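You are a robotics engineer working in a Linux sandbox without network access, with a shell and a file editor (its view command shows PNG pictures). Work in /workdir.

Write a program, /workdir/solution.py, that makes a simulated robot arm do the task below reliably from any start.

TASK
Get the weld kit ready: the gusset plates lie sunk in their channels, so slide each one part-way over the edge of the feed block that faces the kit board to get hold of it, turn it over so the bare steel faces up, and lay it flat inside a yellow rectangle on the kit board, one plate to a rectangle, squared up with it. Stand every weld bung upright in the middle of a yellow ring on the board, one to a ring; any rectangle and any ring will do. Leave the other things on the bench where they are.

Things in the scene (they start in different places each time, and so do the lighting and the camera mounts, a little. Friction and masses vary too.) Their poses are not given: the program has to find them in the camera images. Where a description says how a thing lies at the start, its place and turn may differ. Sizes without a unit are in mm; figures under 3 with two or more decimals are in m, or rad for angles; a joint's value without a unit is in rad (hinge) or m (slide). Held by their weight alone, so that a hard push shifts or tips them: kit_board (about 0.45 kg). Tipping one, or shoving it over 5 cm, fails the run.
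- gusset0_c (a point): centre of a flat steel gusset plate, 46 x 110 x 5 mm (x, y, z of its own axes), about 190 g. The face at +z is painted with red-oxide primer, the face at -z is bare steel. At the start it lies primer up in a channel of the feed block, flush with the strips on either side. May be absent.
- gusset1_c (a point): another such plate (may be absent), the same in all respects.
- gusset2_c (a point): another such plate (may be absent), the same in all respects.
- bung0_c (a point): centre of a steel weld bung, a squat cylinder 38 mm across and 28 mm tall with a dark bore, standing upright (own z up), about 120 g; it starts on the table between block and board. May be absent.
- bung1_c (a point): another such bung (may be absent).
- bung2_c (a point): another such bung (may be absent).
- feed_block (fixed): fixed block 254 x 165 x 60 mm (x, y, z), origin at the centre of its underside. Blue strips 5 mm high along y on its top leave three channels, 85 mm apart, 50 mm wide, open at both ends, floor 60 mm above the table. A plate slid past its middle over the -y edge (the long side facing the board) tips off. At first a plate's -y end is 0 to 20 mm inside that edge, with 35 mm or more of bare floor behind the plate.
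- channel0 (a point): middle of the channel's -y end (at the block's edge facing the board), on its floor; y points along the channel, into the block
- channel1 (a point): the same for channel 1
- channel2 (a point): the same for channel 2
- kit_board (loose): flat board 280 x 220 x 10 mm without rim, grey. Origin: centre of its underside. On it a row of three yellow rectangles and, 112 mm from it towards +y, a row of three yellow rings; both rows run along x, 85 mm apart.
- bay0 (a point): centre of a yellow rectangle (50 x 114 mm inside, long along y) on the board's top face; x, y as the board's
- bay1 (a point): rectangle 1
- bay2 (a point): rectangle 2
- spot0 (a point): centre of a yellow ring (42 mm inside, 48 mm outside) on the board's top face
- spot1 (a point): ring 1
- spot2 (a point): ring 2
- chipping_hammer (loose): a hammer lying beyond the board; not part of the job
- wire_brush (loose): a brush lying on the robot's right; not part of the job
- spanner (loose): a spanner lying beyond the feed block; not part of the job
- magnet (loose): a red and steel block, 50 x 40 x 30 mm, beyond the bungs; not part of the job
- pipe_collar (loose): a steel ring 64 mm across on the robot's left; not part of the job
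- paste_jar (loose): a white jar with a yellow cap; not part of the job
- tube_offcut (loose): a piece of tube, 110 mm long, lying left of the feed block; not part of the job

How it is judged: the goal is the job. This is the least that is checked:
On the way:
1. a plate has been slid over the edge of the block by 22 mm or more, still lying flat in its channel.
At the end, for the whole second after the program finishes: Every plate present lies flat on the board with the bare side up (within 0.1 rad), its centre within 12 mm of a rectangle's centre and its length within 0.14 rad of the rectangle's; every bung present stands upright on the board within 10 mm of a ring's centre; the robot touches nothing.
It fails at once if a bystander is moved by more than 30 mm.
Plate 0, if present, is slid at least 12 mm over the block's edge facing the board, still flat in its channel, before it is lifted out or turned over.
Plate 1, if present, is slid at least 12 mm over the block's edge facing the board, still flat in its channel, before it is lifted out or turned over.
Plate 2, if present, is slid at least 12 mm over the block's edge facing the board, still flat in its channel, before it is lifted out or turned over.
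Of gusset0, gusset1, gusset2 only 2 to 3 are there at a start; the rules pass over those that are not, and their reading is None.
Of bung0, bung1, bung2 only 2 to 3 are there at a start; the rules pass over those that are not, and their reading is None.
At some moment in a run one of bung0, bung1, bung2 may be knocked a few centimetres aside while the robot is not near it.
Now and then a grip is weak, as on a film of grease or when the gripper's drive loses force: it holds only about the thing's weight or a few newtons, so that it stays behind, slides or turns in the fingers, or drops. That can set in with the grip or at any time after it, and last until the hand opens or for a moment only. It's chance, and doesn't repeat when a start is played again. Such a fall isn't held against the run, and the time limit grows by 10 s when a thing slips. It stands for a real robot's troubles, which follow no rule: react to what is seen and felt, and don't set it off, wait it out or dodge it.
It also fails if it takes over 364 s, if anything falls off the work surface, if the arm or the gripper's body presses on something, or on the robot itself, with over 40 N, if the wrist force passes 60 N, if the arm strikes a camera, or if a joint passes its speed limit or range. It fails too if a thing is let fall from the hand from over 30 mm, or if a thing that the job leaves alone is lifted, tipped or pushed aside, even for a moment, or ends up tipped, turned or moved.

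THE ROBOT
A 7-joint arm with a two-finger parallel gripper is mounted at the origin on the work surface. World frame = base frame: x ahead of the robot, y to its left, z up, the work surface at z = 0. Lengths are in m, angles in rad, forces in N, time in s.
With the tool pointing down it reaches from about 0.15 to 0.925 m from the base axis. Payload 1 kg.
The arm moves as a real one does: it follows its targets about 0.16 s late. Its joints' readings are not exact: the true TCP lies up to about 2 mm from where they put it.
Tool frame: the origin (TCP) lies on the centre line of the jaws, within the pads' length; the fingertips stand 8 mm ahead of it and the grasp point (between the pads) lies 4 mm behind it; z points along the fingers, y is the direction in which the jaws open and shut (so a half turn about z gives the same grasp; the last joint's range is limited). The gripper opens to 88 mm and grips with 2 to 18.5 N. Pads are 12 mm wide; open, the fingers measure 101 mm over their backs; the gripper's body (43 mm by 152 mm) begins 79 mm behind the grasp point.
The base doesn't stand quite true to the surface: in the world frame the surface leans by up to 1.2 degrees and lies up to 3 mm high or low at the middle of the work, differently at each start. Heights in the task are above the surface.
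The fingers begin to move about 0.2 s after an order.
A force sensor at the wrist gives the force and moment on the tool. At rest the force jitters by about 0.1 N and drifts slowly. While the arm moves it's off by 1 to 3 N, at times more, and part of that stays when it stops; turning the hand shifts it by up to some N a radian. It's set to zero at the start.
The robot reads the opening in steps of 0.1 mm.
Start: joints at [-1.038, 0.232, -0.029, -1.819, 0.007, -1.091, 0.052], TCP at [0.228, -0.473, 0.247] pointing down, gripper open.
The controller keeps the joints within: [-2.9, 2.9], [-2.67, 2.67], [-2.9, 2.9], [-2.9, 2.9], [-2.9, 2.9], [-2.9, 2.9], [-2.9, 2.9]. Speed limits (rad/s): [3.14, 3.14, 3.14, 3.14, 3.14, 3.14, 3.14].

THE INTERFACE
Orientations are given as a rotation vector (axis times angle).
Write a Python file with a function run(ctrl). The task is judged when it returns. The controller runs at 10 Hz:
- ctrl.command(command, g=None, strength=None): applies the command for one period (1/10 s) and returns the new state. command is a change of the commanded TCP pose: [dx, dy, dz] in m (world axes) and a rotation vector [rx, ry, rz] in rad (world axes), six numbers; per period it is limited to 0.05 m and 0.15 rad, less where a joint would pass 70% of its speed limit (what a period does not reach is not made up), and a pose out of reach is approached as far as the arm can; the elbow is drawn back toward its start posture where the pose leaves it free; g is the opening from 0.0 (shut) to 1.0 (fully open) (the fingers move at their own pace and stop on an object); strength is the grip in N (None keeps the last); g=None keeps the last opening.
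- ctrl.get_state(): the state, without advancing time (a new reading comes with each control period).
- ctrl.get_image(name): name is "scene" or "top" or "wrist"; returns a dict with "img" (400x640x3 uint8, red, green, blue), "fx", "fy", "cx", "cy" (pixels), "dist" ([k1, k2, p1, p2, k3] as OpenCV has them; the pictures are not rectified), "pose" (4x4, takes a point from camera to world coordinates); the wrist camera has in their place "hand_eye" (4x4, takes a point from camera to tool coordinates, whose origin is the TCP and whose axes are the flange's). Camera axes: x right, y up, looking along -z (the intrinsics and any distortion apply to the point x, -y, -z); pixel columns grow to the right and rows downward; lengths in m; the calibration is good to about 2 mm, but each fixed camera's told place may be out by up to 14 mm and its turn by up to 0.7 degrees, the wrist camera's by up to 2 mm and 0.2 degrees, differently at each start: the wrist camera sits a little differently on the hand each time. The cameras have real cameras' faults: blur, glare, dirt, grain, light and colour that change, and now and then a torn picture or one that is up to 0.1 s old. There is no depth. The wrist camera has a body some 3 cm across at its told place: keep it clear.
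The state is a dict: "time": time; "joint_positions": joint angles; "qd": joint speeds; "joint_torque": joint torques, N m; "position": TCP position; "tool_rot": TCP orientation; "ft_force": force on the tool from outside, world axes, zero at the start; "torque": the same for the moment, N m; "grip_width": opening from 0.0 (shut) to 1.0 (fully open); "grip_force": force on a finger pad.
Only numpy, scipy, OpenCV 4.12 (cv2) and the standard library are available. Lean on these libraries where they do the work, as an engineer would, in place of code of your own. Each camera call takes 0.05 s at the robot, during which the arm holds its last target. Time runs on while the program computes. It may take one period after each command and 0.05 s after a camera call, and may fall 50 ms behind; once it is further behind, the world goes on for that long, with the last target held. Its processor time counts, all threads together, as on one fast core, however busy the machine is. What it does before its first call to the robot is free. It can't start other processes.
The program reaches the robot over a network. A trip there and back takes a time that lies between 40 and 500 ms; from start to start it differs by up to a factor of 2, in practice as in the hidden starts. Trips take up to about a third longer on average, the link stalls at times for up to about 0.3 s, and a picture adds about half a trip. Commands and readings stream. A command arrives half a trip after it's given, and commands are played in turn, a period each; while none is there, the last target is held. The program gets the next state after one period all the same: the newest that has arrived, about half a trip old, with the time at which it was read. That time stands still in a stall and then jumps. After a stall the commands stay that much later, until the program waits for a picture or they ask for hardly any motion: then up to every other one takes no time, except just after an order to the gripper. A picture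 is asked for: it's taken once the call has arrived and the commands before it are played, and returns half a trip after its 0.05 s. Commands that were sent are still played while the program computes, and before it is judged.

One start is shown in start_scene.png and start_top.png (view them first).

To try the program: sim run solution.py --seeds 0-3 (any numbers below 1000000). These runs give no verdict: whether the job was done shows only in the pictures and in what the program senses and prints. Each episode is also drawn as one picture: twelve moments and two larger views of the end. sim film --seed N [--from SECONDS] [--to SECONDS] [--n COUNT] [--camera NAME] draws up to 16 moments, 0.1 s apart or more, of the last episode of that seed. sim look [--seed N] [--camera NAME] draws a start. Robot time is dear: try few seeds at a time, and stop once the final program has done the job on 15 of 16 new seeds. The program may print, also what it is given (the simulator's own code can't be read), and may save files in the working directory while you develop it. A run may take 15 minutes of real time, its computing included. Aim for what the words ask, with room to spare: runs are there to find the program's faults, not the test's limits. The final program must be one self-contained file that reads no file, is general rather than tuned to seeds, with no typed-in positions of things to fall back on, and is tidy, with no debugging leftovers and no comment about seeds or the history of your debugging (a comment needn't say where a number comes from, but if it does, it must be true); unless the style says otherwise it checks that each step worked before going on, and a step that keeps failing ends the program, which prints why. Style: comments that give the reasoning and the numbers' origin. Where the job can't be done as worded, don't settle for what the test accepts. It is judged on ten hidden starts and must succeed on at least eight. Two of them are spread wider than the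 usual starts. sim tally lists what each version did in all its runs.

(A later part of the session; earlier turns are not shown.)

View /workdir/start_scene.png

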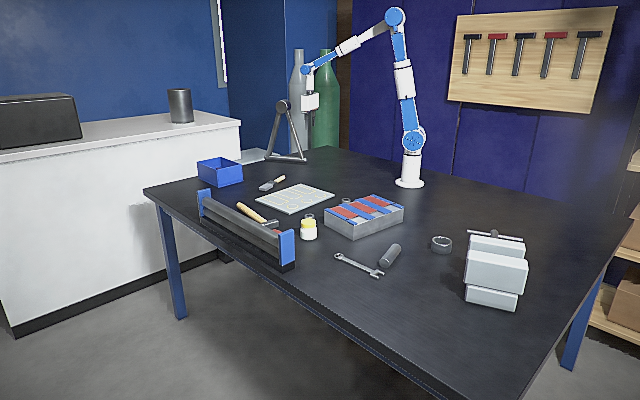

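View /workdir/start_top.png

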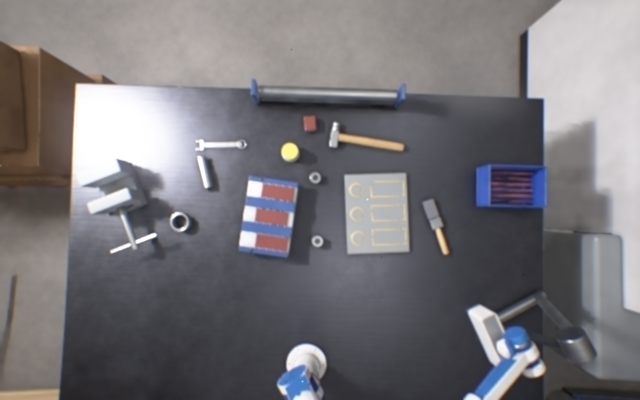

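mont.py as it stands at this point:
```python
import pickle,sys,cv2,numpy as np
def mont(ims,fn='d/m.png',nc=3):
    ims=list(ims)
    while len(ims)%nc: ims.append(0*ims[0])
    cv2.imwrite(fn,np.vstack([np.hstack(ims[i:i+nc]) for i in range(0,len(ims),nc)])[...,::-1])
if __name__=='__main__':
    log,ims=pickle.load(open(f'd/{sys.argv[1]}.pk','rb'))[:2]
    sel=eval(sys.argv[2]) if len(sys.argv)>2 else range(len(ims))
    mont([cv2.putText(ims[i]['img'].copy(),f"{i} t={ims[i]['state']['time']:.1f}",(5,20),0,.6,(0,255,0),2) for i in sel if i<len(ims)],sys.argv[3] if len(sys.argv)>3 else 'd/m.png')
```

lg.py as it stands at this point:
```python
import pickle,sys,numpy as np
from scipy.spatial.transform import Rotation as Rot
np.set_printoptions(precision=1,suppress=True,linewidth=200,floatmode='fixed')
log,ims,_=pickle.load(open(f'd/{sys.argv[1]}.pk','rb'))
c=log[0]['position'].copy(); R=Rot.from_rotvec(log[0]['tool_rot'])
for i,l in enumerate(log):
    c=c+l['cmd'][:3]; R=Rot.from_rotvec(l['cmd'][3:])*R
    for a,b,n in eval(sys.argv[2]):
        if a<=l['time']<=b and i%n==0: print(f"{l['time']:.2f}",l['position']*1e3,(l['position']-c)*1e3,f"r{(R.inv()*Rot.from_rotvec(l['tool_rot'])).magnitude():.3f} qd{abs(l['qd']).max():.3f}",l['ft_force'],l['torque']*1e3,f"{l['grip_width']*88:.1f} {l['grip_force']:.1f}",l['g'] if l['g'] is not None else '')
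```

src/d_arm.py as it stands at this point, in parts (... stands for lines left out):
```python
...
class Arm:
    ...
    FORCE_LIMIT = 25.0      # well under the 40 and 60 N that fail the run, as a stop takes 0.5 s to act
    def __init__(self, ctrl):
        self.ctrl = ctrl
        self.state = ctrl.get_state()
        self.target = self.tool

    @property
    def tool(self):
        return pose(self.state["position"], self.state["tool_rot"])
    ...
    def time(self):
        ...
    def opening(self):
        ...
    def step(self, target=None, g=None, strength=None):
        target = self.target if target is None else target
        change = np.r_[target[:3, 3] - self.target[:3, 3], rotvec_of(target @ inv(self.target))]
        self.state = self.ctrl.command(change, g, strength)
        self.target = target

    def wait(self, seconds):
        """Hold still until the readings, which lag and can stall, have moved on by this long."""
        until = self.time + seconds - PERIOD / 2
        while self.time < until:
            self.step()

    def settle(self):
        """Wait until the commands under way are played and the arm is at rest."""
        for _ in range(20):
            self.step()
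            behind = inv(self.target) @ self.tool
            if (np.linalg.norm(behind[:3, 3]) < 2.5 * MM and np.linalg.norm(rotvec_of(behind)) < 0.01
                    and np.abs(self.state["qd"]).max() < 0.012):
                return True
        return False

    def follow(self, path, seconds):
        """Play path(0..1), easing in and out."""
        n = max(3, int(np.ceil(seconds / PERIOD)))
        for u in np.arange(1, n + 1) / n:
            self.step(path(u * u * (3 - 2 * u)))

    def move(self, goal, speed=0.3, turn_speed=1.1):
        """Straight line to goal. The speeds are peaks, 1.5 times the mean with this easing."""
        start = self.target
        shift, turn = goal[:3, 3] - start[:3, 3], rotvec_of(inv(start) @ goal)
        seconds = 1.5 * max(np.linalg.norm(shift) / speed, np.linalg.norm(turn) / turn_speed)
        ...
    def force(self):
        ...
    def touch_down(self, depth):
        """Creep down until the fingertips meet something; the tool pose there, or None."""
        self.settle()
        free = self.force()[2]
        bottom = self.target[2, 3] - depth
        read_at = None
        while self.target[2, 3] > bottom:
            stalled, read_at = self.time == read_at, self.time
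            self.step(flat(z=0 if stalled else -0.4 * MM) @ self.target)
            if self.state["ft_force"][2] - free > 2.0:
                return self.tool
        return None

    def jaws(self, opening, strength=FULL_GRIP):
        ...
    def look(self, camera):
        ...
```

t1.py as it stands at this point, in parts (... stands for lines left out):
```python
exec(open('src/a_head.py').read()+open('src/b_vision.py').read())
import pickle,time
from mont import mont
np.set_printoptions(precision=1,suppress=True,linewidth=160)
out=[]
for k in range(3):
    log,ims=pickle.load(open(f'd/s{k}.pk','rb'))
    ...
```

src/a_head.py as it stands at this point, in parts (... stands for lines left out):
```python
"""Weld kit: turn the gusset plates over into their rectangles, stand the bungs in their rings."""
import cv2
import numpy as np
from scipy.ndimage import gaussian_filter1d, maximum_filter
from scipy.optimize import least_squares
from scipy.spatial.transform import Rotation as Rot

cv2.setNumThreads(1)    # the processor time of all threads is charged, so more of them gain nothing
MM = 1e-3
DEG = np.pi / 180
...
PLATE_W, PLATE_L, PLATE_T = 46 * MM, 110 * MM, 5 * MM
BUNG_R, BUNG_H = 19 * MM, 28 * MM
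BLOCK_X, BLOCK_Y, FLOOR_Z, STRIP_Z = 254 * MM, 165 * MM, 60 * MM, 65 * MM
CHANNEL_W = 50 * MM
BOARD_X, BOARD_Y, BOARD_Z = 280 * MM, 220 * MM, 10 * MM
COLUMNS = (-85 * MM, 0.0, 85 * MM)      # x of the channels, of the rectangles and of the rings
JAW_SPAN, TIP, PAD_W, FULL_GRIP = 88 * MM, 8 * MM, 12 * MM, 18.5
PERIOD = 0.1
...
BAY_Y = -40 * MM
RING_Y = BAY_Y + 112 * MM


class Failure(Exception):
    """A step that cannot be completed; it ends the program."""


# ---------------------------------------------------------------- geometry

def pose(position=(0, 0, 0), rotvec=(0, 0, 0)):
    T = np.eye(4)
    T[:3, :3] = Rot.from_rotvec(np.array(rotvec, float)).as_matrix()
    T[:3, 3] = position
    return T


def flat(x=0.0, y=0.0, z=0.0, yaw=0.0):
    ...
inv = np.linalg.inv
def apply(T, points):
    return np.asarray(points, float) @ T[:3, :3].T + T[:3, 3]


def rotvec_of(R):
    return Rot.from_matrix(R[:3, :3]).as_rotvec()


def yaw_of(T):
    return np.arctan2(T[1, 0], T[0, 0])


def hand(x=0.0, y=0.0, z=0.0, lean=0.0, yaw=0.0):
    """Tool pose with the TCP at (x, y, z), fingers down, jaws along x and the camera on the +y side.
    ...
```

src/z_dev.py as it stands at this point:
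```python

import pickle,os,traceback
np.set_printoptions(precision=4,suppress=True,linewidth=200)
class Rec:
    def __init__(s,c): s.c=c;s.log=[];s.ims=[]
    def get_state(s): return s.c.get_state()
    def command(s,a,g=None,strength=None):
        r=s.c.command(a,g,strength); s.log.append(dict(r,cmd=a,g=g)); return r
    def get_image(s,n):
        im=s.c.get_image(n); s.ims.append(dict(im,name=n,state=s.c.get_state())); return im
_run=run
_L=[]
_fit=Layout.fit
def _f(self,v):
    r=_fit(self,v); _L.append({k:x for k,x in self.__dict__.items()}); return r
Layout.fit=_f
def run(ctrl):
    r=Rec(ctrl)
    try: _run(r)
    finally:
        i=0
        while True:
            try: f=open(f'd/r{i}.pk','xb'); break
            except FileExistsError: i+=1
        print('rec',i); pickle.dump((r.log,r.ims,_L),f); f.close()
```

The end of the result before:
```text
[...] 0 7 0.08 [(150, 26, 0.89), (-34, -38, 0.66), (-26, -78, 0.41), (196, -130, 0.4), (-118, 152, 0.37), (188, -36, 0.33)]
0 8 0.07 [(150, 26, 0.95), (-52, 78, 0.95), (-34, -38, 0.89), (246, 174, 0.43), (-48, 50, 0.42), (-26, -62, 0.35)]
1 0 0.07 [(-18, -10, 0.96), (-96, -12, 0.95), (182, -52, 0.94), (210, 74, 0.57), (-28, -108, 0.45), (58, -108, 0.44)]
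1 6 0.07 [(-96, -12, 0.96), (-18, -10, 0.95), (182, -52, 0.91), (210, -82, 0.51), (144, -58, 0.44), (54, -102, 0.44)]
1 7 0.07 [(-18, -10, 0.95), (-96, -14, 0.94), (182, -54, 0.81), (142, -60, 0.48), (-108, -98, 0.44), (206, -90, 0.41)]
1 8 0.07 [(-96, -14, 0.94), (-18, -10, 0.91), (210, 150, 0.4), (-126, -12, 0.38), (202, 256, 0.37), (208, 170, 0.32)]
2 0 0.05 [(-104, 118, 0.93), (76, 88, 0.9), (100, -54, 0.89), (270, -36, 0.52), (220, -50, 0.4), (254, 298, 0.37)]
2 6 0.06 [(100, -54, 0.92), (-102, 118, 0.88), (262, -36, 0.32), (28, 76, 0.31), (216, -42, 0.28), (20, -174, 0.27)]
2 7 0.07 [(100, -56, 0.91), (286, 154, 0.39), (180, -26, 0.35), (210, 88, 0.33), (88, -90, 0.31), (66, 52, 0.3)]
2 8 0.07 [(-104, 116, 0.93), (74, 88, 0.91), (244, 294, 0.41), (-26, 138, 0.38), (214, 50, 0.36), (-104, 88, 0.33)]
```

```bash
cd /workdir; cat >> src/c_things.py <<'E'
def find_bungs(view, frame, half_x, half_y, step):
    """(score, centre of the top face) of each bung that shows near frame's origin, best first."""
    score, seen = bung_score(view, frame, half_x, half_y, step)
    x, y = grid(half_x, half_y, step)
    # In trial pictures bungs scored about 0.9 and other things under 0.6.
    peaks = np.flatnonzero(seen & (score > 0.68) & (score == maximum_filter(score, round(2 * BUNG_R / step))))
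    return [(score.flat[k], apply(frame, [x.flat[k], y.flat[k], 0])) for k in peaks[np.argsort(-score.flat[peaks])]]


E
cat > src/c2_plates.py <<'E'
# ---------------------------------------------------------------- plates

# The turn-over grip: the jaws hold the plate's side edges near its overhanging end.
OVERHANG = 42 * MM      # room for the fingers in front of the block, and 13 mm short of tipping off
GRIP_LEAN = -65 * DEG   # the hand lies low towards the board, its body still 50 mm above the bungs
GRIP_INSET = 16 * MM    # from the plate's near end to the pivot, where plate and finger cross
GRIP_DEPTH = 2 * MM     # the TCP lies this far past the pivot, which is thus 10 mm inside the fingertips
PIVOT = inv(hand(lean=GRIP_LEAN) @ flat(z=GRIP_DEPTH))    # in the tool frame, with the plate's axes

# The outline of a plate's upper face in six stretches (two to a long side) of five points each.
_ALONG = np.linspace(-1, 1, 5)
OUTLINE = np.array([[(sx * PLATE_W / 2, sy * PLATE_L / 4 + 22 * MM * t, PLATE_T / 2) for t in _ALONG]
                    for sx in (-1, 1) for sy in (-1, 1)] +
                   [[(17 * MM * t, sy * PLATE_L / 2, PLATE_T / 2) for t in _ALONG] for sy in (-1, 1)])
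FACE = np.array([(x * 14 * MM, y * 42 * MM, PLATE_T / 2) for x in (-1, 0, 1) for y in _ALONG])


def poses(positions, rotations):
    frames = np.tile(np.eye(4), (len(positions), 1, 1))
    frames[:, :3, :3], frames[:, :3, 3] = rotations.as_matrix(), positions
    return frames


def spread(frames, points):
    """The points as carried by each of the frames."""
    world = points.reshape(-1, 3) @ frames[:, :3, :3].transpose(0, 2, 1) + frames[:, None, :3, 3]
    return world.reshape(len(frames), *points.shape)


def astride(view, frames, pixels):
    """For each plate pose, pairs of points that lie this many pixels to either side of its outline."""
    points = spread(frames, OUTLINE)
    along = points[:, :, -1:] - points[:, :, :1]
    sight = points - view.pose[:3, 3]
    across = np.cross(along, sight)
    across *= (pixels / view.K[0, 0] * np.linalg.norm(sight, axis=-1) / np.linalg.norm(across, axis=-1))[..., None]
    return np.stack([points - across, points + across], axis=1)


def colour_steps(view, pairs):
    """Mean colour step across each stretch of the outline; nil where the camera does not see it."""
    colours, seen = view.sample(pairs)
    return np.mean((colours[:, 0] - colours[:, 1]) * seen.all(axis=1)[..., None], axis=2)


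def redness(view, frames):
    """Excess of red on the face, which three quarters of it reach, for each plate pose."""
    colours, _ = view.sample(spread(frames, FACE))
    return np.percentile(colours @ RED / (colours @ BRIGHT + 20), 25, axis=1)


def best_primer_face(view, frames):
    """Which pose best fits a plate showing its primer close up, and how well (0..1)."""
    steps = np.linalg.norm(colour_steps(view, astride(view, frames, 2.0)), axis=-1)
    # The ends fix the length and the angle, so the two of them count as much as the four others.
    edges = np.average(steps / (steps + 25), axis=1, weights=[1, 1, 1, 1, 2, 2])
    score = edges * np.clip(0.6 + 4 * redness(view, frames), 0.3, 1)
    return score.argmax(), score.max()


def plate_in_hand(view, tool):
    """(how far the plate has turned about the pivot towards the camera, its centre in its own axes
    from the pivot), or None if its primer face is not to be seen between the fingers."""
    best = np.array([20 * DEG, PLATE_L / 2 - GRIP_INSET, 0])
    for spans, counts in (((56 * DEG, 18 * MM, 0), (75, 13, 1)), ((4 * DEG, 3 * MM, 2 * MM), (21, 9, 3))):
        axes = [b + np.linspace(-s, s, n) for b, s, n in zip(best, spans, counts)]
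        trials = np.stack(np.meshgrid(*axes), axis=-1).reshape(-1, 3)
        turns = Rot.from_rotvec(trials * [1, 0, 0])
        k, score = best_primer_face(view, tool @ PIVOT @ poses(turns.apply(trials * [0, 1, 1]), turns))
        best = trials[k]
    print('  inhand', best / [DEG, MM, MM], round(score, 2))  #DBG
    return (best[0], best[1:]) if score > 0.45 else None


def plate_in_channel(view, mouth):
    """(x, overhang) of the plate in the channel that opens at `mouth`, or None."""
    x, overhang = (a.ravel() for a in np.meshgrid(np.arange(-4, 4.1, 0.5) * MM, np.arange(-30, 56) * MM))
    centres = np.c_[x, PLATE_L / 2 - overhang, np.full(len(x), PLATE_T / 2)]
    k, score = best_primer_face(view, mouth @ poses(centres, Rot.identity()))
    print('  inchannel', x[k] / MM, overhang[k] / MM, round(score, 2))  #DBG
    return (x[k], overhang[k]) if score > 0.25 else None


E
python3 - <<'E'
s=open('src/d_arm.py').read()
a=s.index('    def settle');b=s.index('    def follow')
s=s[:a]+'''    def settle(self):
        """Wait until the commands under way are played and the tool stands at its target."""
        for _ in range(3):
            until = self.time + 1.8     # the arm's lag, a trip and a stall, with room to spare
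            while self.time < until:
                before, read_at = self.tool, self.time
                self.step()
                if self.time > read_at and distance(before, self.tool) < 0.3 * MM \\
                        and distance(self.target, self.tool) < 2 * MM:
                    return
            # The controller drops motion that would overspeed a joint, so make up what is missing.
            goal, self.target = self.target, self.tool
            self.move(goal, 0.05, 0.5)
        raise Setback("the arm does not reach its target")

'''+s[b:]
s=s.replace('''        self.target = target

''','''        self.target = target
        self.trail.append(target)
        if self.guarded and np.linalg.norm(self.state["ft_force"]) > self.FORCE_LIMIT:
            self.guarded = False
            self.move(self.trail[0])
            self.wait(0.8)
            self.guarded = True
            raise Setback("the hand ran into something")

''').replace('''        self.target = self.tool

''','''        self.target = self.tool
        self.trail = deque(maxlen=12)       # the last 1.2 s of targets: the way back out of a collision
        self.guarded = True

''')
s=s.replace('''                return self.tool
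''','''                contact = self.tool
                self.step(flat(z=contact[2, 3] - self.target[2, 3]) @ self.target)    # undo the overshoot
                return contact
''')
s=s.replace('''    def look(''','''    def grip(self):
        """Shut the jaws; the width at which they stop."""
        self.jaws(0)
        self.wait(0.8)
        for _ in range(10):
            before = self.opening
            self.wait(0.2)
            if abs(self.opening - before) < 0.3 * MM and (self.state["grip_force"] > 1 or self.opening < 2 * MM):
                break
        return self.opening

    def open(self, opening):
        self.jaws(opening)
        until = self.time + 2.5
        while abs(self.opening - opening) > 1.5 * MM and self.time < until:
            self.step()

    def look(''')
open('src/d_arm.py','w').write(s)
s=open('src/a_head.py').read()
s=s.replace('import cv2\n','from collections import deque\n\nimport cv2\n').replace('''

# ---------------------------------------------------------------- geom''','''

class Setback(Exception):
    """A step that went wrong this time: let go, look again and carry on from what is seen."""


# ---------------------------------------------------------------- geom''').replace('''def yaw_of''','''def distance(A, B):
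    """Between two poses: the shift, or the turn as it shows on a 0.2 m lever if that is more."""
    return max(np.linalg.norm(A[:3, 3] - B[:3, 3]), 0.2 * np.linalg.norm(rotvec_of(inv(A) @ B)))


def yaw_of''')
open('src/a_head.py','w').write(s)
E
cat > src/e_job.py <<'E'
# ---------------------------------------------------------------- the job

class Cell:
    """The arm together with what it knows of the bench: getting about and looking."""
    CLEAR_Z = 0.115         # TCP height for travel: fingertips 40 mm above the block

    def __init__(self, ctrl):
        self.arm = Arm(ctrl)
        self.home = self.arm.tool
        self.camera_in_tool = np.asarray(ctrl.get_image("wrist")["hand_eye"])[:3, 3]
        top = self.steady_top()
        self.layout = Layout(top)
        block, board, middle = self.layout.block[:2, 3], self.layout.board[:2, 3], self.layout.middle
        # Four viewpoints. Their different headings tell the wrist camera's mounting error from the
        # things' places, and a glare spot never covers the same thing in all of them.
        self.stations = {"side": self.viewpoint(board + (-0.05, 0), 0.38, -140 * DEG),
                         "middle": self.viewpoint(middle + (0.06, 0), 0.44, -90 * DEG),
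                         "board": self.viewpoint(board + (0, 0.01), 0.34, 0),
                         "block": self.viewpoint(block + (0, -0.04), 0.38, 0)}
        self.before = {"top": top, **{name: self.look_from(name) for name in self.stations}}
        views = list(self.before.values())
        for offset in ((0.12, -0.1), (-0.12, -0.1), (0, 0.14), None):
            good = self.layout.fit(views)
            print('  fit', good, self.layout.params * 1e3, self.layout.dbg)  #DBG
            if min(good.values()) >= 2 or offset is None:
                break
            self.travel(self.viewpoint((block if good["block"] < 2 else board) + offset, 0.38, 0))
            views.append(self.look())
        if min(good.values()) == 0:
            raise Failure("block and board do not both show clearly in any wrist picture")

    def steady_top(self):
        """The median of three top pictures, which has less grain and no tear."""
        views = [self.arm.look("top") for _ in range(3)]
        views[0].img = np.median([view.img for view in views], axis=0)
        return views[0]

    def viewpoint(self, xy, height, yaw):
        """The tool pose that puts the wrist camera above xy, looking almost straight down."""
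        tool = hand(lean=-10 * DEG, yaw=yaw)
        return pose(np.r_[xy, height] - apply(tool, self.camera_in_tool)) @ tool

    def look(self):
        self.arm.settle()
        return self.layout.correct(self.arm.look("wrist"))

    def look_from(self, station):
        if station == "top":
            self.travel(hand(*self.home[:3, 3], yaw=-60 * DEG))     # out of the top camera's way
            self.arm.settle()
            return self.layout.correct(self.steady_top())
        self.travel(self.stations[station], opening=JAW_SPAN)
        return self.look()

    def travel(self, goal, opening=None):
        """Rise clear of everything, then go to a goal that is itself high enough."""
        rise = self.CLEAR_Z - self.arm.target[2, 3]
        if rise > 2 * MM:
            self.arm.move(flat(z=rise) @ self.arm.target, 0.2)
        if opening is not None:
            self.arm.jaws(opening)
        self.arm.move(goal)

    def mouth(self, k):
        return self.layout.block @ flat(COLUMNS[k], -BLOCK_Y / 2, FLOOR_Z)

    def bay(self, k):
        return self.layout.board @ flat(COLUMNS[k], BAY_Y, BOARD_Z)

    def ring(self, k):
        return self.layout.board @ flat(COLUMNS[k], RING_Y, BOARD_Z)

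    def check_width(self, width, trouble):
        if abs(self.arm.opening - width) > 2.5 * MM:
            raise Setback(trouble)


def slide_out(cell, channel):
    """Push the plate along its channel with the shut fingertips; returns the channel's mouth,
    its height corrected by touch, since the fingers have only the plate's 5 mm to push on."""
    arm, mouth = cell.arm, cell.mouth(channel)
    behind = BLOCK_Y - 17 * MM      # the middle of the 35 mm of floor that is always bare
    cell.travel(mouth @ hand(0, behind, 40 * MM), opening=0)
    arm.move(mouth @ hand(0, behind, TIP + 7 * MM), 0.1)
    contact = arm.touch_down(14 * MM)
    if contact is None:
        raise Setback("no channel floor where it was seen")
    mouth = mouth @ flat(z=(inv(mouth) @ contact)[2, 3] - TIP)
    print('  touch', (inv(cell.mouth(channel)) @ mouth)[2, 3] / MM)  #DBG
    end = PLATE_L - OVERHANG + PAD_W / 2
    arm.move(mouth @ hand(0, behind, TIP + MM))
    arm.move(mouth @ hand(0, end, TIP + MM), 0.06)
    arm.move(mouth @ hand(0, end + 4 * MM, TIP + 2 * MM))      # back off, so as not to flick it up
    arm.move(mouth @ hand(0, end + 4 * MM, 45 * MM), 0.15)
    return mouth


def take_overhang(cell, mouth):
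    arm = cell.arm

    def grasp(x, overhang):
        return mouth @ flat(x, GRIP_INSET - overhang, PLATE_T / 2) @ inv(PIVOT)

    arm.jaws(JAW_SPAN)
    short = grasp(0, OVERHANG) @ flat(z=-40 * MM)
    arm.move(flat(z=25 * MM) @ short)
    arm.move(short, 0.15)
    seen = plate_in_channel(cell.look(), mouth)
    if seen is None or seen[1] < OVERHANG - 8 * MM:
        raise Setback("the plate does not stand out over the edge as it should")
    arm.jaws(PLATE_W + 16 * MM)
    down = grasp(*seen)
    arm.move(down, 0.1)
    arm.settle()
    arm.grip()
    cell.check_width(PLATE_W, "the jaws missed the plate")
    # A short lift first: a plate that sags or stays behind is then still in its channel.
    arm.move(flat(z=15 * MM) @ down, 0.06)
    held = plate_in_hand(cell.look(), arm.tool)
    if arm.opening < PLATE_W - 3 * MM or (held is not None and held[0] < -5 * DEG):
        if arm.opening > PLATE_W - 3 * MM:
            arm.move(down, 0.06)
        raise Setback("the plate slipped as it was lifted")


def lay_over(cell, mouth, bay):
    """Swing the plate over, set its far end on the board and lower the held end about it."""
    arm = cell.arm
    foot = cell.bay(bay) @ flat(y=-PLATE_L / 2)
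    centre = np.array([PLATE_L / 2 - GRIP_INSET, 0])

    def laying(slope, lean):
        """The tool pose at which the plate rises from its foot at this slope."""
        pivot = apply(pose(rotvec=(slope, 0, 0)), [0, centre[0] + PLATE_L / 2, centre[1] + PLATE_T / 2])
        return foot @ hand(*pivot, lean) @ flat(z=GRIP_DEPTH)

    def slope_at(lean, turn=0.0):
        return np.pi + GRIP_LEAN - lean + turn

    lean, last_lean, last_slope = 60 * DEG, 36 * DEG, 7.5 * DEG
    arm.move(mouth @ hand(0, -60 * MM, 85 * MM, GRIP_LEAN + 15 * DEG))
    arm.move(flat(z=55 * MM) @ laying(slope_at(lean), lean))
    arm.move(flat(z=35 * MM) @ laying(slope_at(lean), lean), 0.1)
    view = cell.look()
    cell.check_width(PLATE_W, "the plate fell on the way")
    held = plate_in_hand(view, arm.tool)
    turn = 0
    if held is not None:
        turn, centre = held
    slope = slope_at(lean, turn)
    arm.move(flat(z=4 * MM) @ laying(slope, lean), 0.08)
    arm.move(laying(slope, lean), 0.02)
    arm.follow(lambda u: laying(slope + u * (last_slope - slope), lean + u * (last_lean - lean)), 3.5)
    arm.settle()
    cell.check_width(PLATE_W, "the plate fell while it was being laid")
    arm.open(PLATE_W + 12 * MM)


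E
cat > x3.py <<'E'
def run(ctrl):
    cell=Cell(ctrl); arm=cell.arm; L=cell.layout
    fr=np.array([cell.mouth(k)@flat(0,.065,.0025) for k in range(3)])
    red=np.array([redness(v,fr) for v in cell.before.values()]); print(red)
    for k in range(3):
        if red[0,k]>.08:
            try:
                m=slide_out(cell,k); take_overhang(cell,m); lay_over(cell,m,k)
            except Setback as e:
                print('SETBACK',arm.time,e); arm.open(.06)
                for s in cell.before: cell.look_from(s)
            b=L.params[6:9].copy(); L.follow_board(cell.look_from('board')); print('plate',k,arm.time,(L.params[6:9]-b)*1e3)
    for s in ['block','middle','side']: cell.look_from(s)
    B=find_bungs(cell.look_from('top'),L.bench@flat(z=BUNG_H),.32,.3,2*MM)
    for k,(s,p) in enumerate(B[:3]):
        cell.travel(hand(p[0],p[1]-.03,.13),JAW_SPAN); f=find_bungs(cell.look(),pose(p),.08,.08,MM); print(s,p,f)
        if f: p=min(f,key=lambda q:np.linalg.norm(q[1]-p))[1]
        arm.jaws(.054); G=hand(p[0],p[1],p[2]-.008); arm.move(flat(z=.04)@G); arm.move(G,.1); arm.settle(); print(arm.grip())
        arm.move(flat(z=.05)@G); R=cell.ring(k)@hand(z=.021); arm.move(flat(z=.04)@R); arm.move(R,.08); arm.settle(); print(arm.opening); arm.open(.054)
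    cell.look_from('board'); cell.look_from('top')
E
cat src/[a-e]*.py x3.py src/z_dev.py > p3.py; sim run p3.py --seeds 0;  sim run p3.py --seeds 3-5
```

```text
seed 0: ran (66.8 s, 1.12 s of it while the program computed)
  peaks (forces smoothed over 0.04 s; joint_speed as a share of its limit): {'wrist_N': 1.98, 'joint_speed': 0.57}
  printed:
      fit {'board': np.int64(3), 'block': np.int64(2)} [   3.2826   11.174     5.6568  -10.1319  250.5054 -115.3412    2.832  -248.7819   68.3722   -1.4416    3.5177    6.669    -1.526     1.7163   -8.6534   -1.489    -0.5567    0.6443    1.0941
        1.879    -0.2275] [('board', 32, 32, 0.2), ('block', 53, 53, 0.4), ('board', 28, 28, 1.1), ('block', 3, 0, 0.2), ('board', 26, 19, 0.1), ('block', 40, 31, 1.1), ('board', 29, 29, 1.0), ('block', 53, 46, 0.7)]
    [[-0.0302 -0.0081  0.0786]
     [-0.0398  0.      0.    ]
     [ 0.      0.0169  0.0777]
     [-0.0052 -0.0032 -0.0075]
     [ 0.      0.3387  0.4942]]
    0.9484434 [0.4504 0.1146 0.0325] [(np.float32(0.84904695), array([0.4504, 0.1136, 0.0325]))]
    0.03744094416704494
    0.03744094416704494
    0.94352376 [ 0.4704 -0.0014  0.0311] [(np.float32(0.86133343), array([ 0.4704, -0.0024,  0.0311]))]
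    0.037646663640490234
    0.03744094416704494
    0.8474203 [0.6544 0.0606 0.0307] [(np.float32(0.9295956), array([0.6534, 0.0606, 0.0307]))]
    0.03744094416704494
    0.03744094416704494
    rec 1
seed 0 drawn, picture: /workdir/pics/film_6_0.png
1 run
seed 3: stopped at 47.18 s: the program stopped with an error, or used up its computing time (47.18 s, 1.09 s of it while the program computed)
  peaks (forces smoothed over 0.04 s; joint_speed as a share of its limit): {'wrist_N': 14.28, 'joint_speed': 0.69}
  printed:
    Traceback (most recent call last):
      File "/workdir/p3.py", line 736, in run
        try: _run(r)
             ~~~~^^^
      File "/workdir/p3.py", line 709, in run
        b=L.params[6:9].copy(); L.follow_board(cell.look_from('board')); print('plate',k,arm.time,(L.params[6:9]-b)*1e3)
                                ~~~~~~~~~~~~~~^^^^^^^^^^^^^^^^^^^^^^^^^
      File "/workdir/p3.py", line 295, in follow_board
        if not self.fit([view], board_only=True)["board"]:
               ~~~~~~~~^^^^^^^^^^^^^^^^^^^^^^^^^
    TypeError: _f() got an unexpected keyword argument 'board_only'
      fit {'board': np.int64(3), 'block': np.int64(2)} [  -3.5333    6.2458   -9.968   -11.1448  274.618    20.6859    9.8961 -250.738  -102.5227   -5.2506    1.6215    7.0346    0.6024   -4.4794    0.1324   -0.799     0.4071   -0.9489   -0.3688
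        0.7851   -2.671 ] [('board', 32, 32, 0.5), ('block', 55, 55, 0.4), ('board', 28, 28, 0.5), ('block', 5, 1, 0.4), ('board', 27, 26, 0.5), ('block', 49, 40, 0.3), ('board', 29, 29, 0.5), ('block', 56, 56, 0.1)]
    [[ 0.1941 -0.0387  0.1471]
     [-0.0602 -0.0171  0.    ]
     [ 0.4889  0.      0.2009]
     [-0.0445 -0.0472 -0.0441]
     [ 0.5601 -0.011   0.5452]]
      touch -2.5701967838412387
      inchannel 2.0 42.0 0.75
      inhand [-0.7892 39.      0.    ] 0.69
      inhand [ 1.4378 39.      0.    ] 0.77
    rec 2
seed 4: stopped at 53.75 s: the program stopped with an error, or used up its computing time (53.75 s, 1.0 s of it while the program computed)
  peaks (forces smoothed over 0.04 s; joint_speed as a share of its limit): {'wrist_N': 10.37, 'joint_speed': 0.66}
  printed:
    Traceback (most recent call last):
      File "/workdir/p3.py", line 736, in run
        try: _run(r)
             ~~~~^^^
      File "/workdir/p3.py", line 709, in run
        b=L.params[6:9].copy(); L.follow_board(cell.look_from('board')); print('plate',k,arm.time,(L.params[6:9]-b)*1e3)
                                ~~~~~~~~~~~~~~^^^^^^^^^^^^^^^^^^^^^^^^^
      File "/workdir/p3.py", line 295, in follow_board
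        if not self.fit([view], board_only=True)["board"]:
               ~~~~~~~~^^^^^^^^^^^^^^^^^^^^^^^^^
    TypeError: _f() got an unexpected keyword argument 'board_only'
      fit {'board': np.int64(3), 'block': np.int64(2)} [   0.8995   -2.6453   14.5364   12.3342  273.8205 -100.0242   -3.4149 -285.1158  -95.6528    3.3486   -3.0592  -10.0873    3.2505    0.6384   -8.6307   -1.1591    0.5822    0.4653   -0.5312
        1.4595   -1.2802] [('board', 32, 32, 0.4), ('block', 56, 56, 0.3), ('board', 27, 27, 0.4), ('block', 6, 0, 0.2), ('board', 27, 27, 0.6), ('block', 47, 35, 0.4), ('board', 28, 28, 0.6), ('block', 56, 55, 0.4)]
    [[ 0.2796  0.2683  0.2753]
     [-0.0322  0.      0.0137]
     [ 0.4298  0.2041  0.2254]
     [-0.0706 -0.0677 -0.0692]
     [ 0.5294  0.521   0.5592]]
      touch 2.381921719285987
      inchannel 3.0 39.0 0.3
      inhand [-25.7189  24.75     2.    ] 0.5
    SETBACK 30.2417 the plate slipped as it was lifted
    rec 4
seed 5: stopped at 46.99 s: the program stopped with an error, or used up its computing time (46.99 s, 0.83 s of it while the program computed)
  peaks (forces smoothed over 0.04 s; joint_speed as a share of its limit): {'wrist_N': 12.96, 'joint_speed': 0.55}
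  printed:
    Traceback (most recent call last):
      File "/workdir/p3.py", line 736, in run
        try: _run(r)
             ~~~~^^^
      File "/workdir/p3.py", line 709, in run
        b=L.params[6:9].copy(); L.follow_board(cell.look_from('board')); print('plate',k,arm.time,(L.params[6:9]-b)*1e3)
                                ~~~~~~~~~~~~~~^^^^^^^^^^^^^^^^^^^^^^^^^
      File "/workdir/p3.py", line 295, in follow_board
        if not self.fit([view], board_only=True)["board"]:
               ~~~~~~~~^^^^^^^^^^^^^^^^^^^^^^^^^
    TypeError: _f() got an unexpected keyword argument 'board_only'
      fit {'board': np.int64(3), 'block': np.int64(2)} [  -3.2604   16.8609    6.3941   31.1232  283.4837  -51.4208  -33.7473 -283.4807 -137.0853   -3.9848    0.7186   -5.6668    0.1529    3.1384   -9.6394   -1.44      1.2418   -0.5663   -1.5632
        0.6056   -3.3148] [('board', 32, 32, 0.4), ('block', 52, 52, 0.9), ('board', 27, 27, 0.5), ('block', 8, 3, 0.3), ('board', 24, 20, 0.3), ('block', 56, 54, 0.6), ('board', 28, 28, 0.5), ('block', 56, 53, 0.6)]
    [[0.1482 0.1261 0.0938]
     [0.0206 0.3797 0.0357]
     [0.6539 0.5648 0.4203]
     [0.0092 0.0025 0.0054]
     [0.5981 0.597  0.5106]]
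      touch 0.8134731627959454
      inchannel 2.5 40.0 0.71
      inhand [-4.2162 37.5     0.    ] 0.69
      inhand [-3.5027 36.75    0.    ] 0.77
    rec 3
seed 3 drawn, picture: /workdir/pics/film_9_3.png
seed 4 drawn, picture: /workdir/pics/film_9_4.png
seed 5 drawn, picture: /workdir/pics/film_9_5.png
3 run
```

```bash
cd /workdir; sed -i 's/def _f(self,v):/def _f(self,v,**kw):/; s/_fit(self,v);/_fit(self,v,**kw);/' src/z_dev.py; python3 mont.py r4 'range(3,12)'; python3 mont.py r1 '[3,4,5,6,7,14,15,17,18]' d/m2.png; python3 lg.py r4 '[(27,31,2)]'
```

View /workdir/d/m.png

View /workdir/d/m2.png

```text
27.14 [412.1 110.4  66.7] [-0.1 -1.1  1.1] r0.002 qd0.025 [0.7 0.9 0.0] [-289.9   -4.6  -22.8] 62.0 0.0 
27.33 [412.4 111.0  66.4] [ 0.2 -0.6  0.8] r0.002 qd0.004 [1.5 0.2 0.0] [-281.7   -1.2  -37.7] 62.0 0.0 
27.53 [412.4 111.3  66.4] [ 0.2 -0.3  0.7] r0.002 qd0.003 [1.2 0.2 0.2] [-272.8    9.2  -22.8] 62.0 0.0 
27.74 [412.4 111.5  66.4] [ 0.1 -0.1  0.7] r0.002 qd0.003 [1.2 0.3 0.1] [-283.9   -8.7  -28.3] 62.0 0.0 
27.93 [412.3 111.6  66.3] [0.1 0.0 0.7] r0.002 qd0.009 [1.6 0.1 0.5] [-294.0   -5.5  -40.3] 45.7 18.5 
28.14 [412.4 111.4  66.3] [ 0.2 -0.2  0.7] r0.002 qd0.005 [ 1.2  0.3 -0.2] [-318.7   22.0    8.7] 45.7 18.5 
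28.31 [412.5 111.2  66.3] [ 0.2 -0.4  0.7] r0.002 qd0.004 [ 1.4  0.2 -0.2] [-322.3   21.4   -3.4] 45.7 18.5 
28.48 [412.5 111.1  66.3] [ 0.2 -0.5 -1.6] r0.002 qd0.002 [ 1.2  0.3 -0.0] [-325.3   13.4  -17.7] 45.7 18.5 
28.74 [412.5 111.1  66.3] [  0.2  -0.5 -11.9] r0.002 qd0.007 [ 1.5 -0.2 -0.3] [-329.6  -11.0  -53.9] 45.7 18.5 
28.93 [412.0 111.0  68.0] [ -0.2  -0.6 -12.7] r0.003 qd0.088 [ 1.0  0.5 -1.6] [-673.9   25.0   -8.6] 45.7 18.5 
29.11 [412.4 110.7  76.3] [ 0.1 -0.8 -4.3] r0.002 qd0.112 [ 1.6  0.5 -1.6] [-618.5   24.4   -7.7] 45.7 18.5 
29.33 [412.6 110.6  81.0] [ 0.3 -1.0  0.4] r0.002 qd0.011 [ 1.2 -0.1 -2.1] [-638.1   33.5  -22.2] 45.7 18.5 
29.94 [412.4 111.2  81.3] [ 0.2 -0.4  3.1] r0.002 qd0.001 [ 1.2 -0.2 -2.1] [-633.0   23.1   -9.4] 45.7 18.5 
30.13 [412.4 111.2  81.3] [ 0.2 -0.4 13.4] r0.002 qd0.000 [ 0.8  0.2 -2.1] [-634.4   41.8  -14.4] 45.7 18.5 
30.32 [412.0 111.4  76.8] [-0.3 -0.2 11.2] r0.002 qd0.113 [ 1.0  0.8 -2.5] [-614.7   35.6  -15.0] 45.7 18.5 0.6818181818181819
30.52 [411.4 111.8  68.3] [-0.8  0.3  2.7] r0.003 qd0.068 [ 1.4 -0.1 -1.8] [-649.2   25.7  -30.7] 45.7 18.5 
30.73 [412.2 111.7  66.9] [-0.0  0.1  1.3] r0.003 qd0.006 [ 1.4  0.6 -0.0] [-283.7    6.4  -30.6] 54.3 0.0 
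30.91 [412.5 111.4  66.7] [ 0.2 -0.2 -6.6] r0.003 qd0.004 [ 1.2  0.5 -0.4] [-290.0    3.5  -14.7] 59.9 0.0
```

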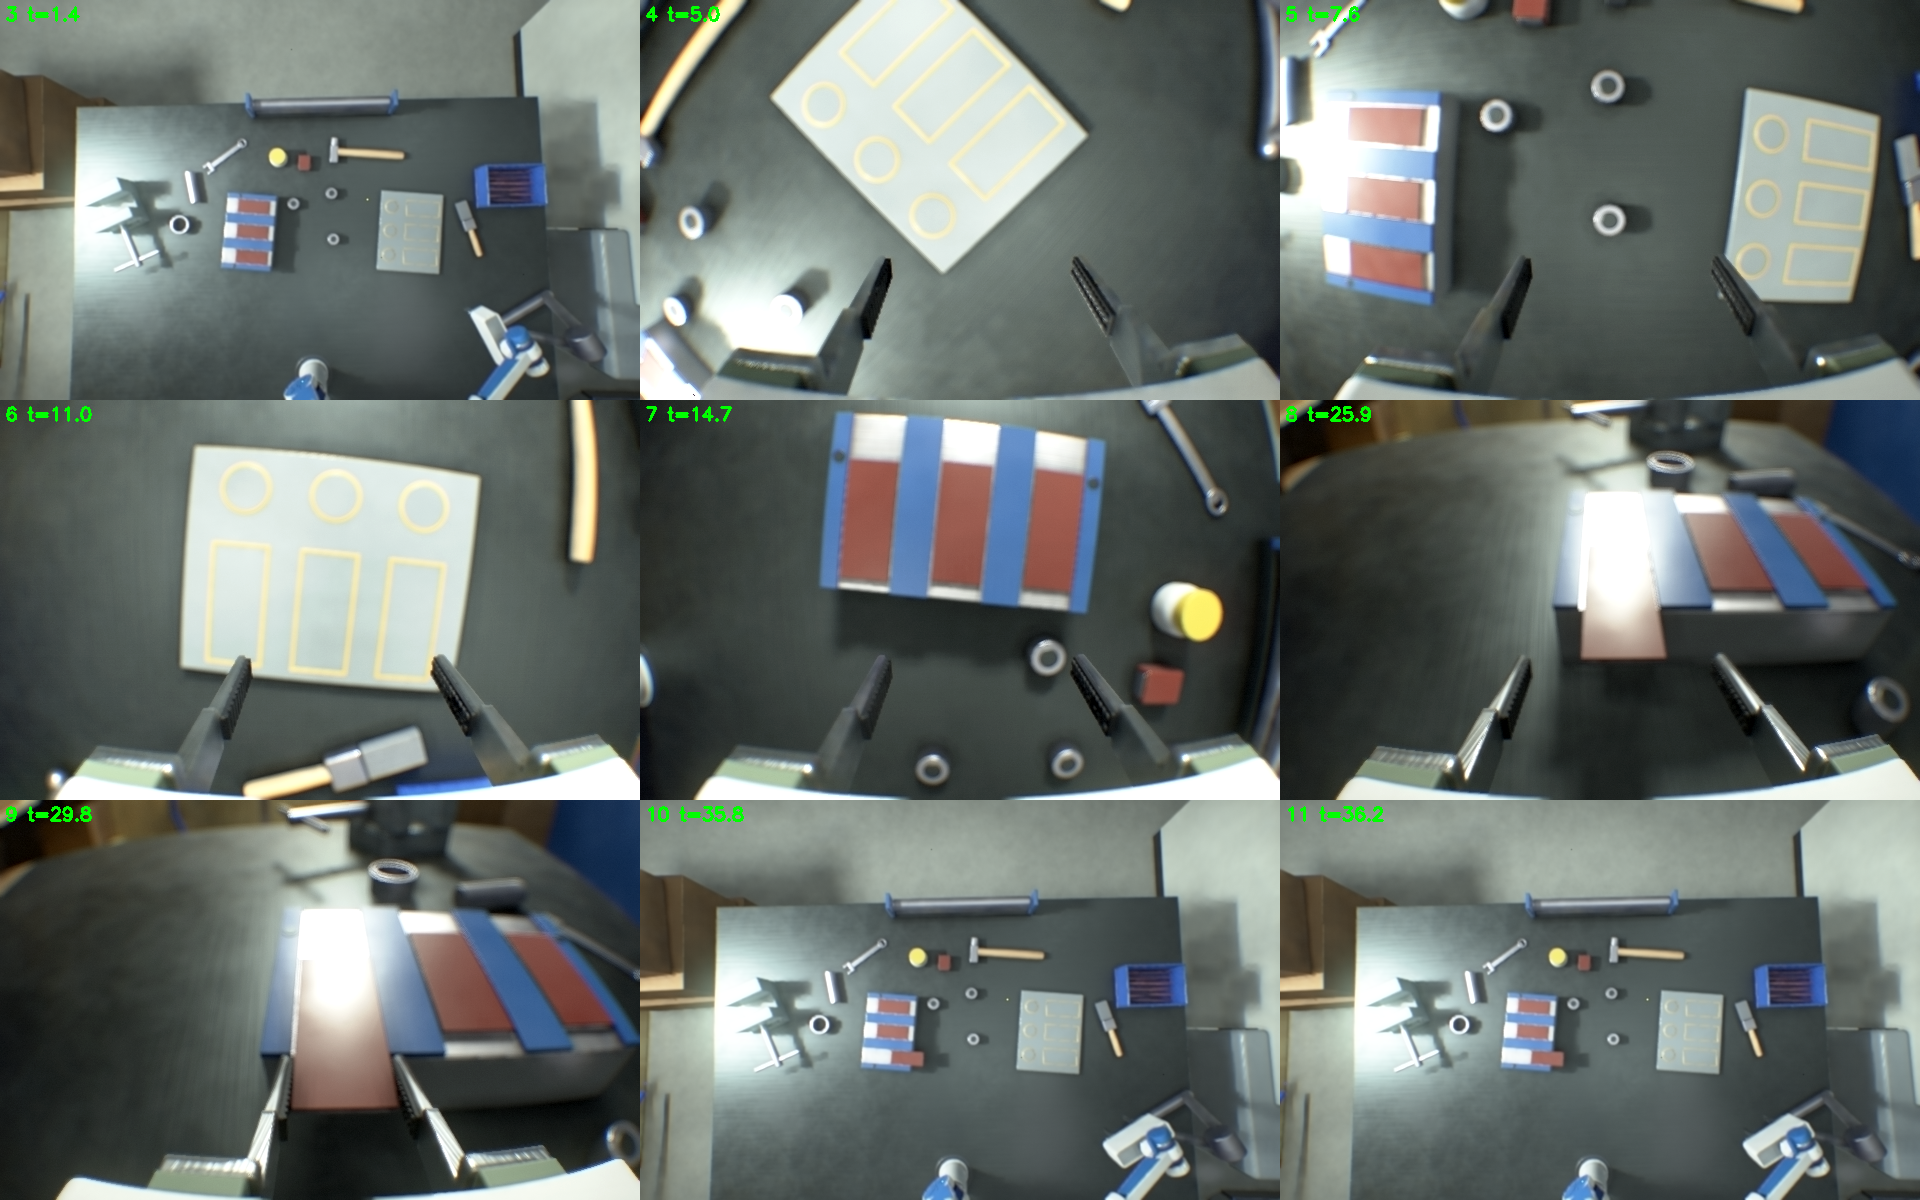

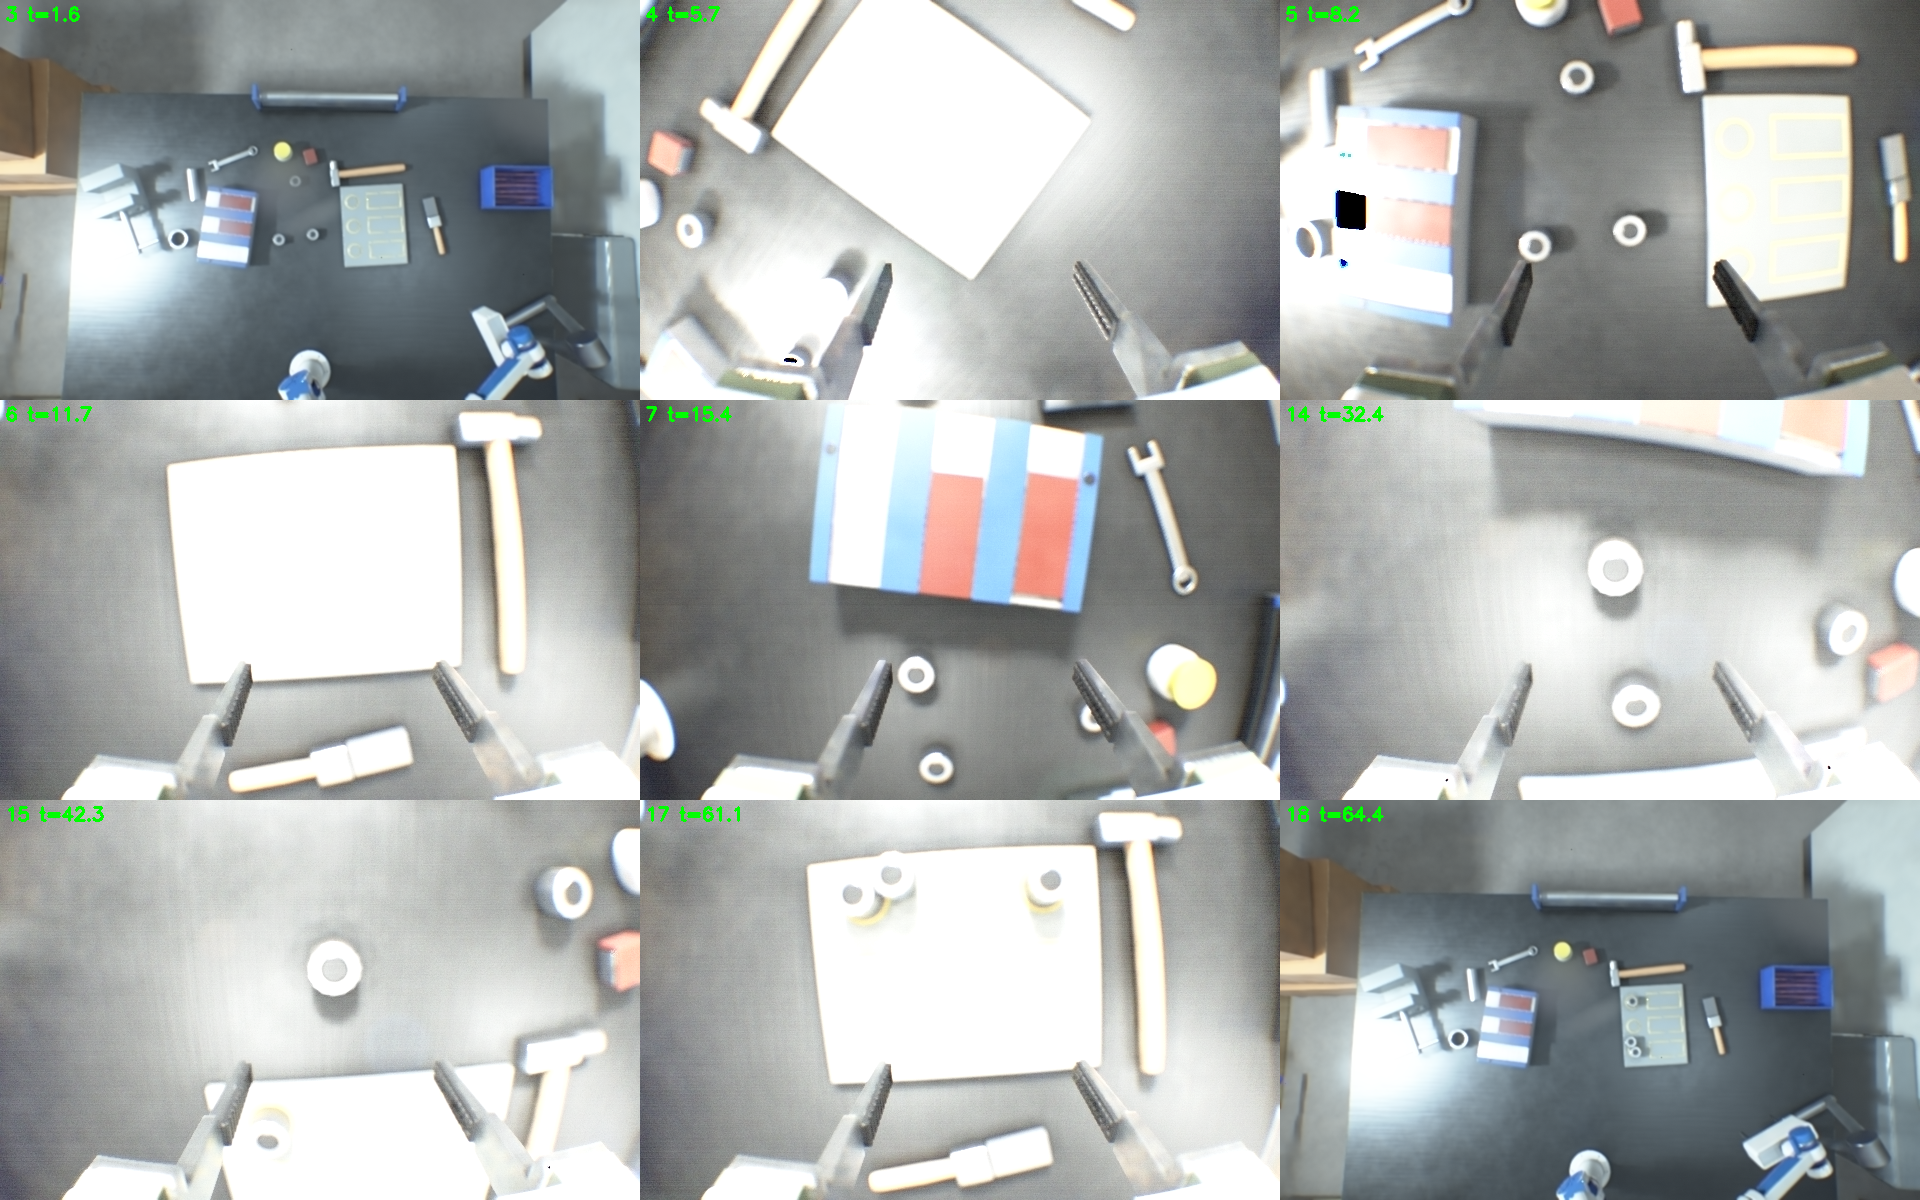

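```bash
cd /workdir; cat > off.py <<'E'
import glob
exec(''.join(open(f).read() for f in sorted(glob.glob('src/[a-f]*.py'))))
import pickle,time
from mont import mont
np.set_printoptions(precision=2,suppress=True,linewidth=160)
def load(n,li=0):
    log,ims,Ls=pickle.load(open(f'd/r{n}.pk','rb'))
    L=Layout.__new__(Layout);L.__dict__.update(Ls[li])
    V=[]
    for i in ims:
        T=pose(i['state']['position'],i['state']['tool_rot']); v=L.correct(View(i,T)); v.tool=T; v.t=i['state']['time']; v.w=i['state']['grip_width']; V.append(v)
    return L,V,log
E
cat > t3.py <<'E'
from off import *
for n,ii in ((0,(8,9,16,17)),(2,(9,10)),(3,(9,10)),(4,(9,))):
    L,V,_=load(n)
    for i in ii:
        v=V[i];v.clear[:]=1
        r=[]
        for y in (.02,.04,.07):
            e=[]
            for s in (-1,1):
                im,_=v.plane(v.tool@PIVOT@flat(s*.023,y,.0025),.006,.004,.0001); g=np.linalg.norm(gaussian_filter1d(im.mean(0),5,axis=0,order=1),axis=1); e.append((g.argmax()-60)*.1)
            r.append((round(np.mean(e),1),round(e[1]-e[0],1)))
        print(n,i,L.params[15:21]*1e3,np.array(r).ravel())
E
python3 t3.py; ls src;python3 - <<'E'
from off import *
o=[]
for n in (2,3):
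    L,V,_=load(n)
    o+=[V[i].img.astype(np.uint8) for i in (8,10,11)]
mont(o)
E
```

View /workdir/d/m.png

```text
0 8 [ 0.5  -0.06 -0.05  0.51  0.65  1.78] [ 0.  -0.2  0.1 -0.4  0.6 -0.8]
0 9 [ 0.5  -0.06 -0.05  0.51  0.65  1.78] [ 0.1 -0.6  0.4 -0.3  0.5 -0.2]
0 16 [ 0.5  -0.06 -0.05  0.51  0.65  1.78] [ 0.2  0.5  0.  -0.3  0.7 -1. ]
0 17 [ 0.5  -0.06 -0.05  0.51  0.65  1.78] [ 0.2 -0.5  0.4 -0.3  0.7 -0.4]
2 9 [-0.8   0.41 -0.95 -0.37  0.79 -2.67] [ 0.2  1.3 -0.4 -0.6 -1.5  2.5]
2 10 [-0.8   0.41 -0.95 -0.37  0.79 -2.67] [ 0.2  0.5  0.2  0.7 -0.1  0.5]
3 9 [-1.44  1.24 -0.57 -1.56  0.61 -3.31] [-1.4  2.8 -0.4  0.1 -0.6 -1.5]
3 10 [-1.44  1.24 -0.57 -1.56  0.61 -3.31] [-0.2 -0.6 -0.4 -1.1 -0.6 -1.5]
4 9 [-1.16  0.58  0.47 -0.53  1.46 -1.28] [-1.7  0.6 -2.2  0.2 -2.4  0.6]
a_head.py
b_vision.py
c2_plates.py
c_things.py
d_arm.py
e_job.py
z_dev.py
```

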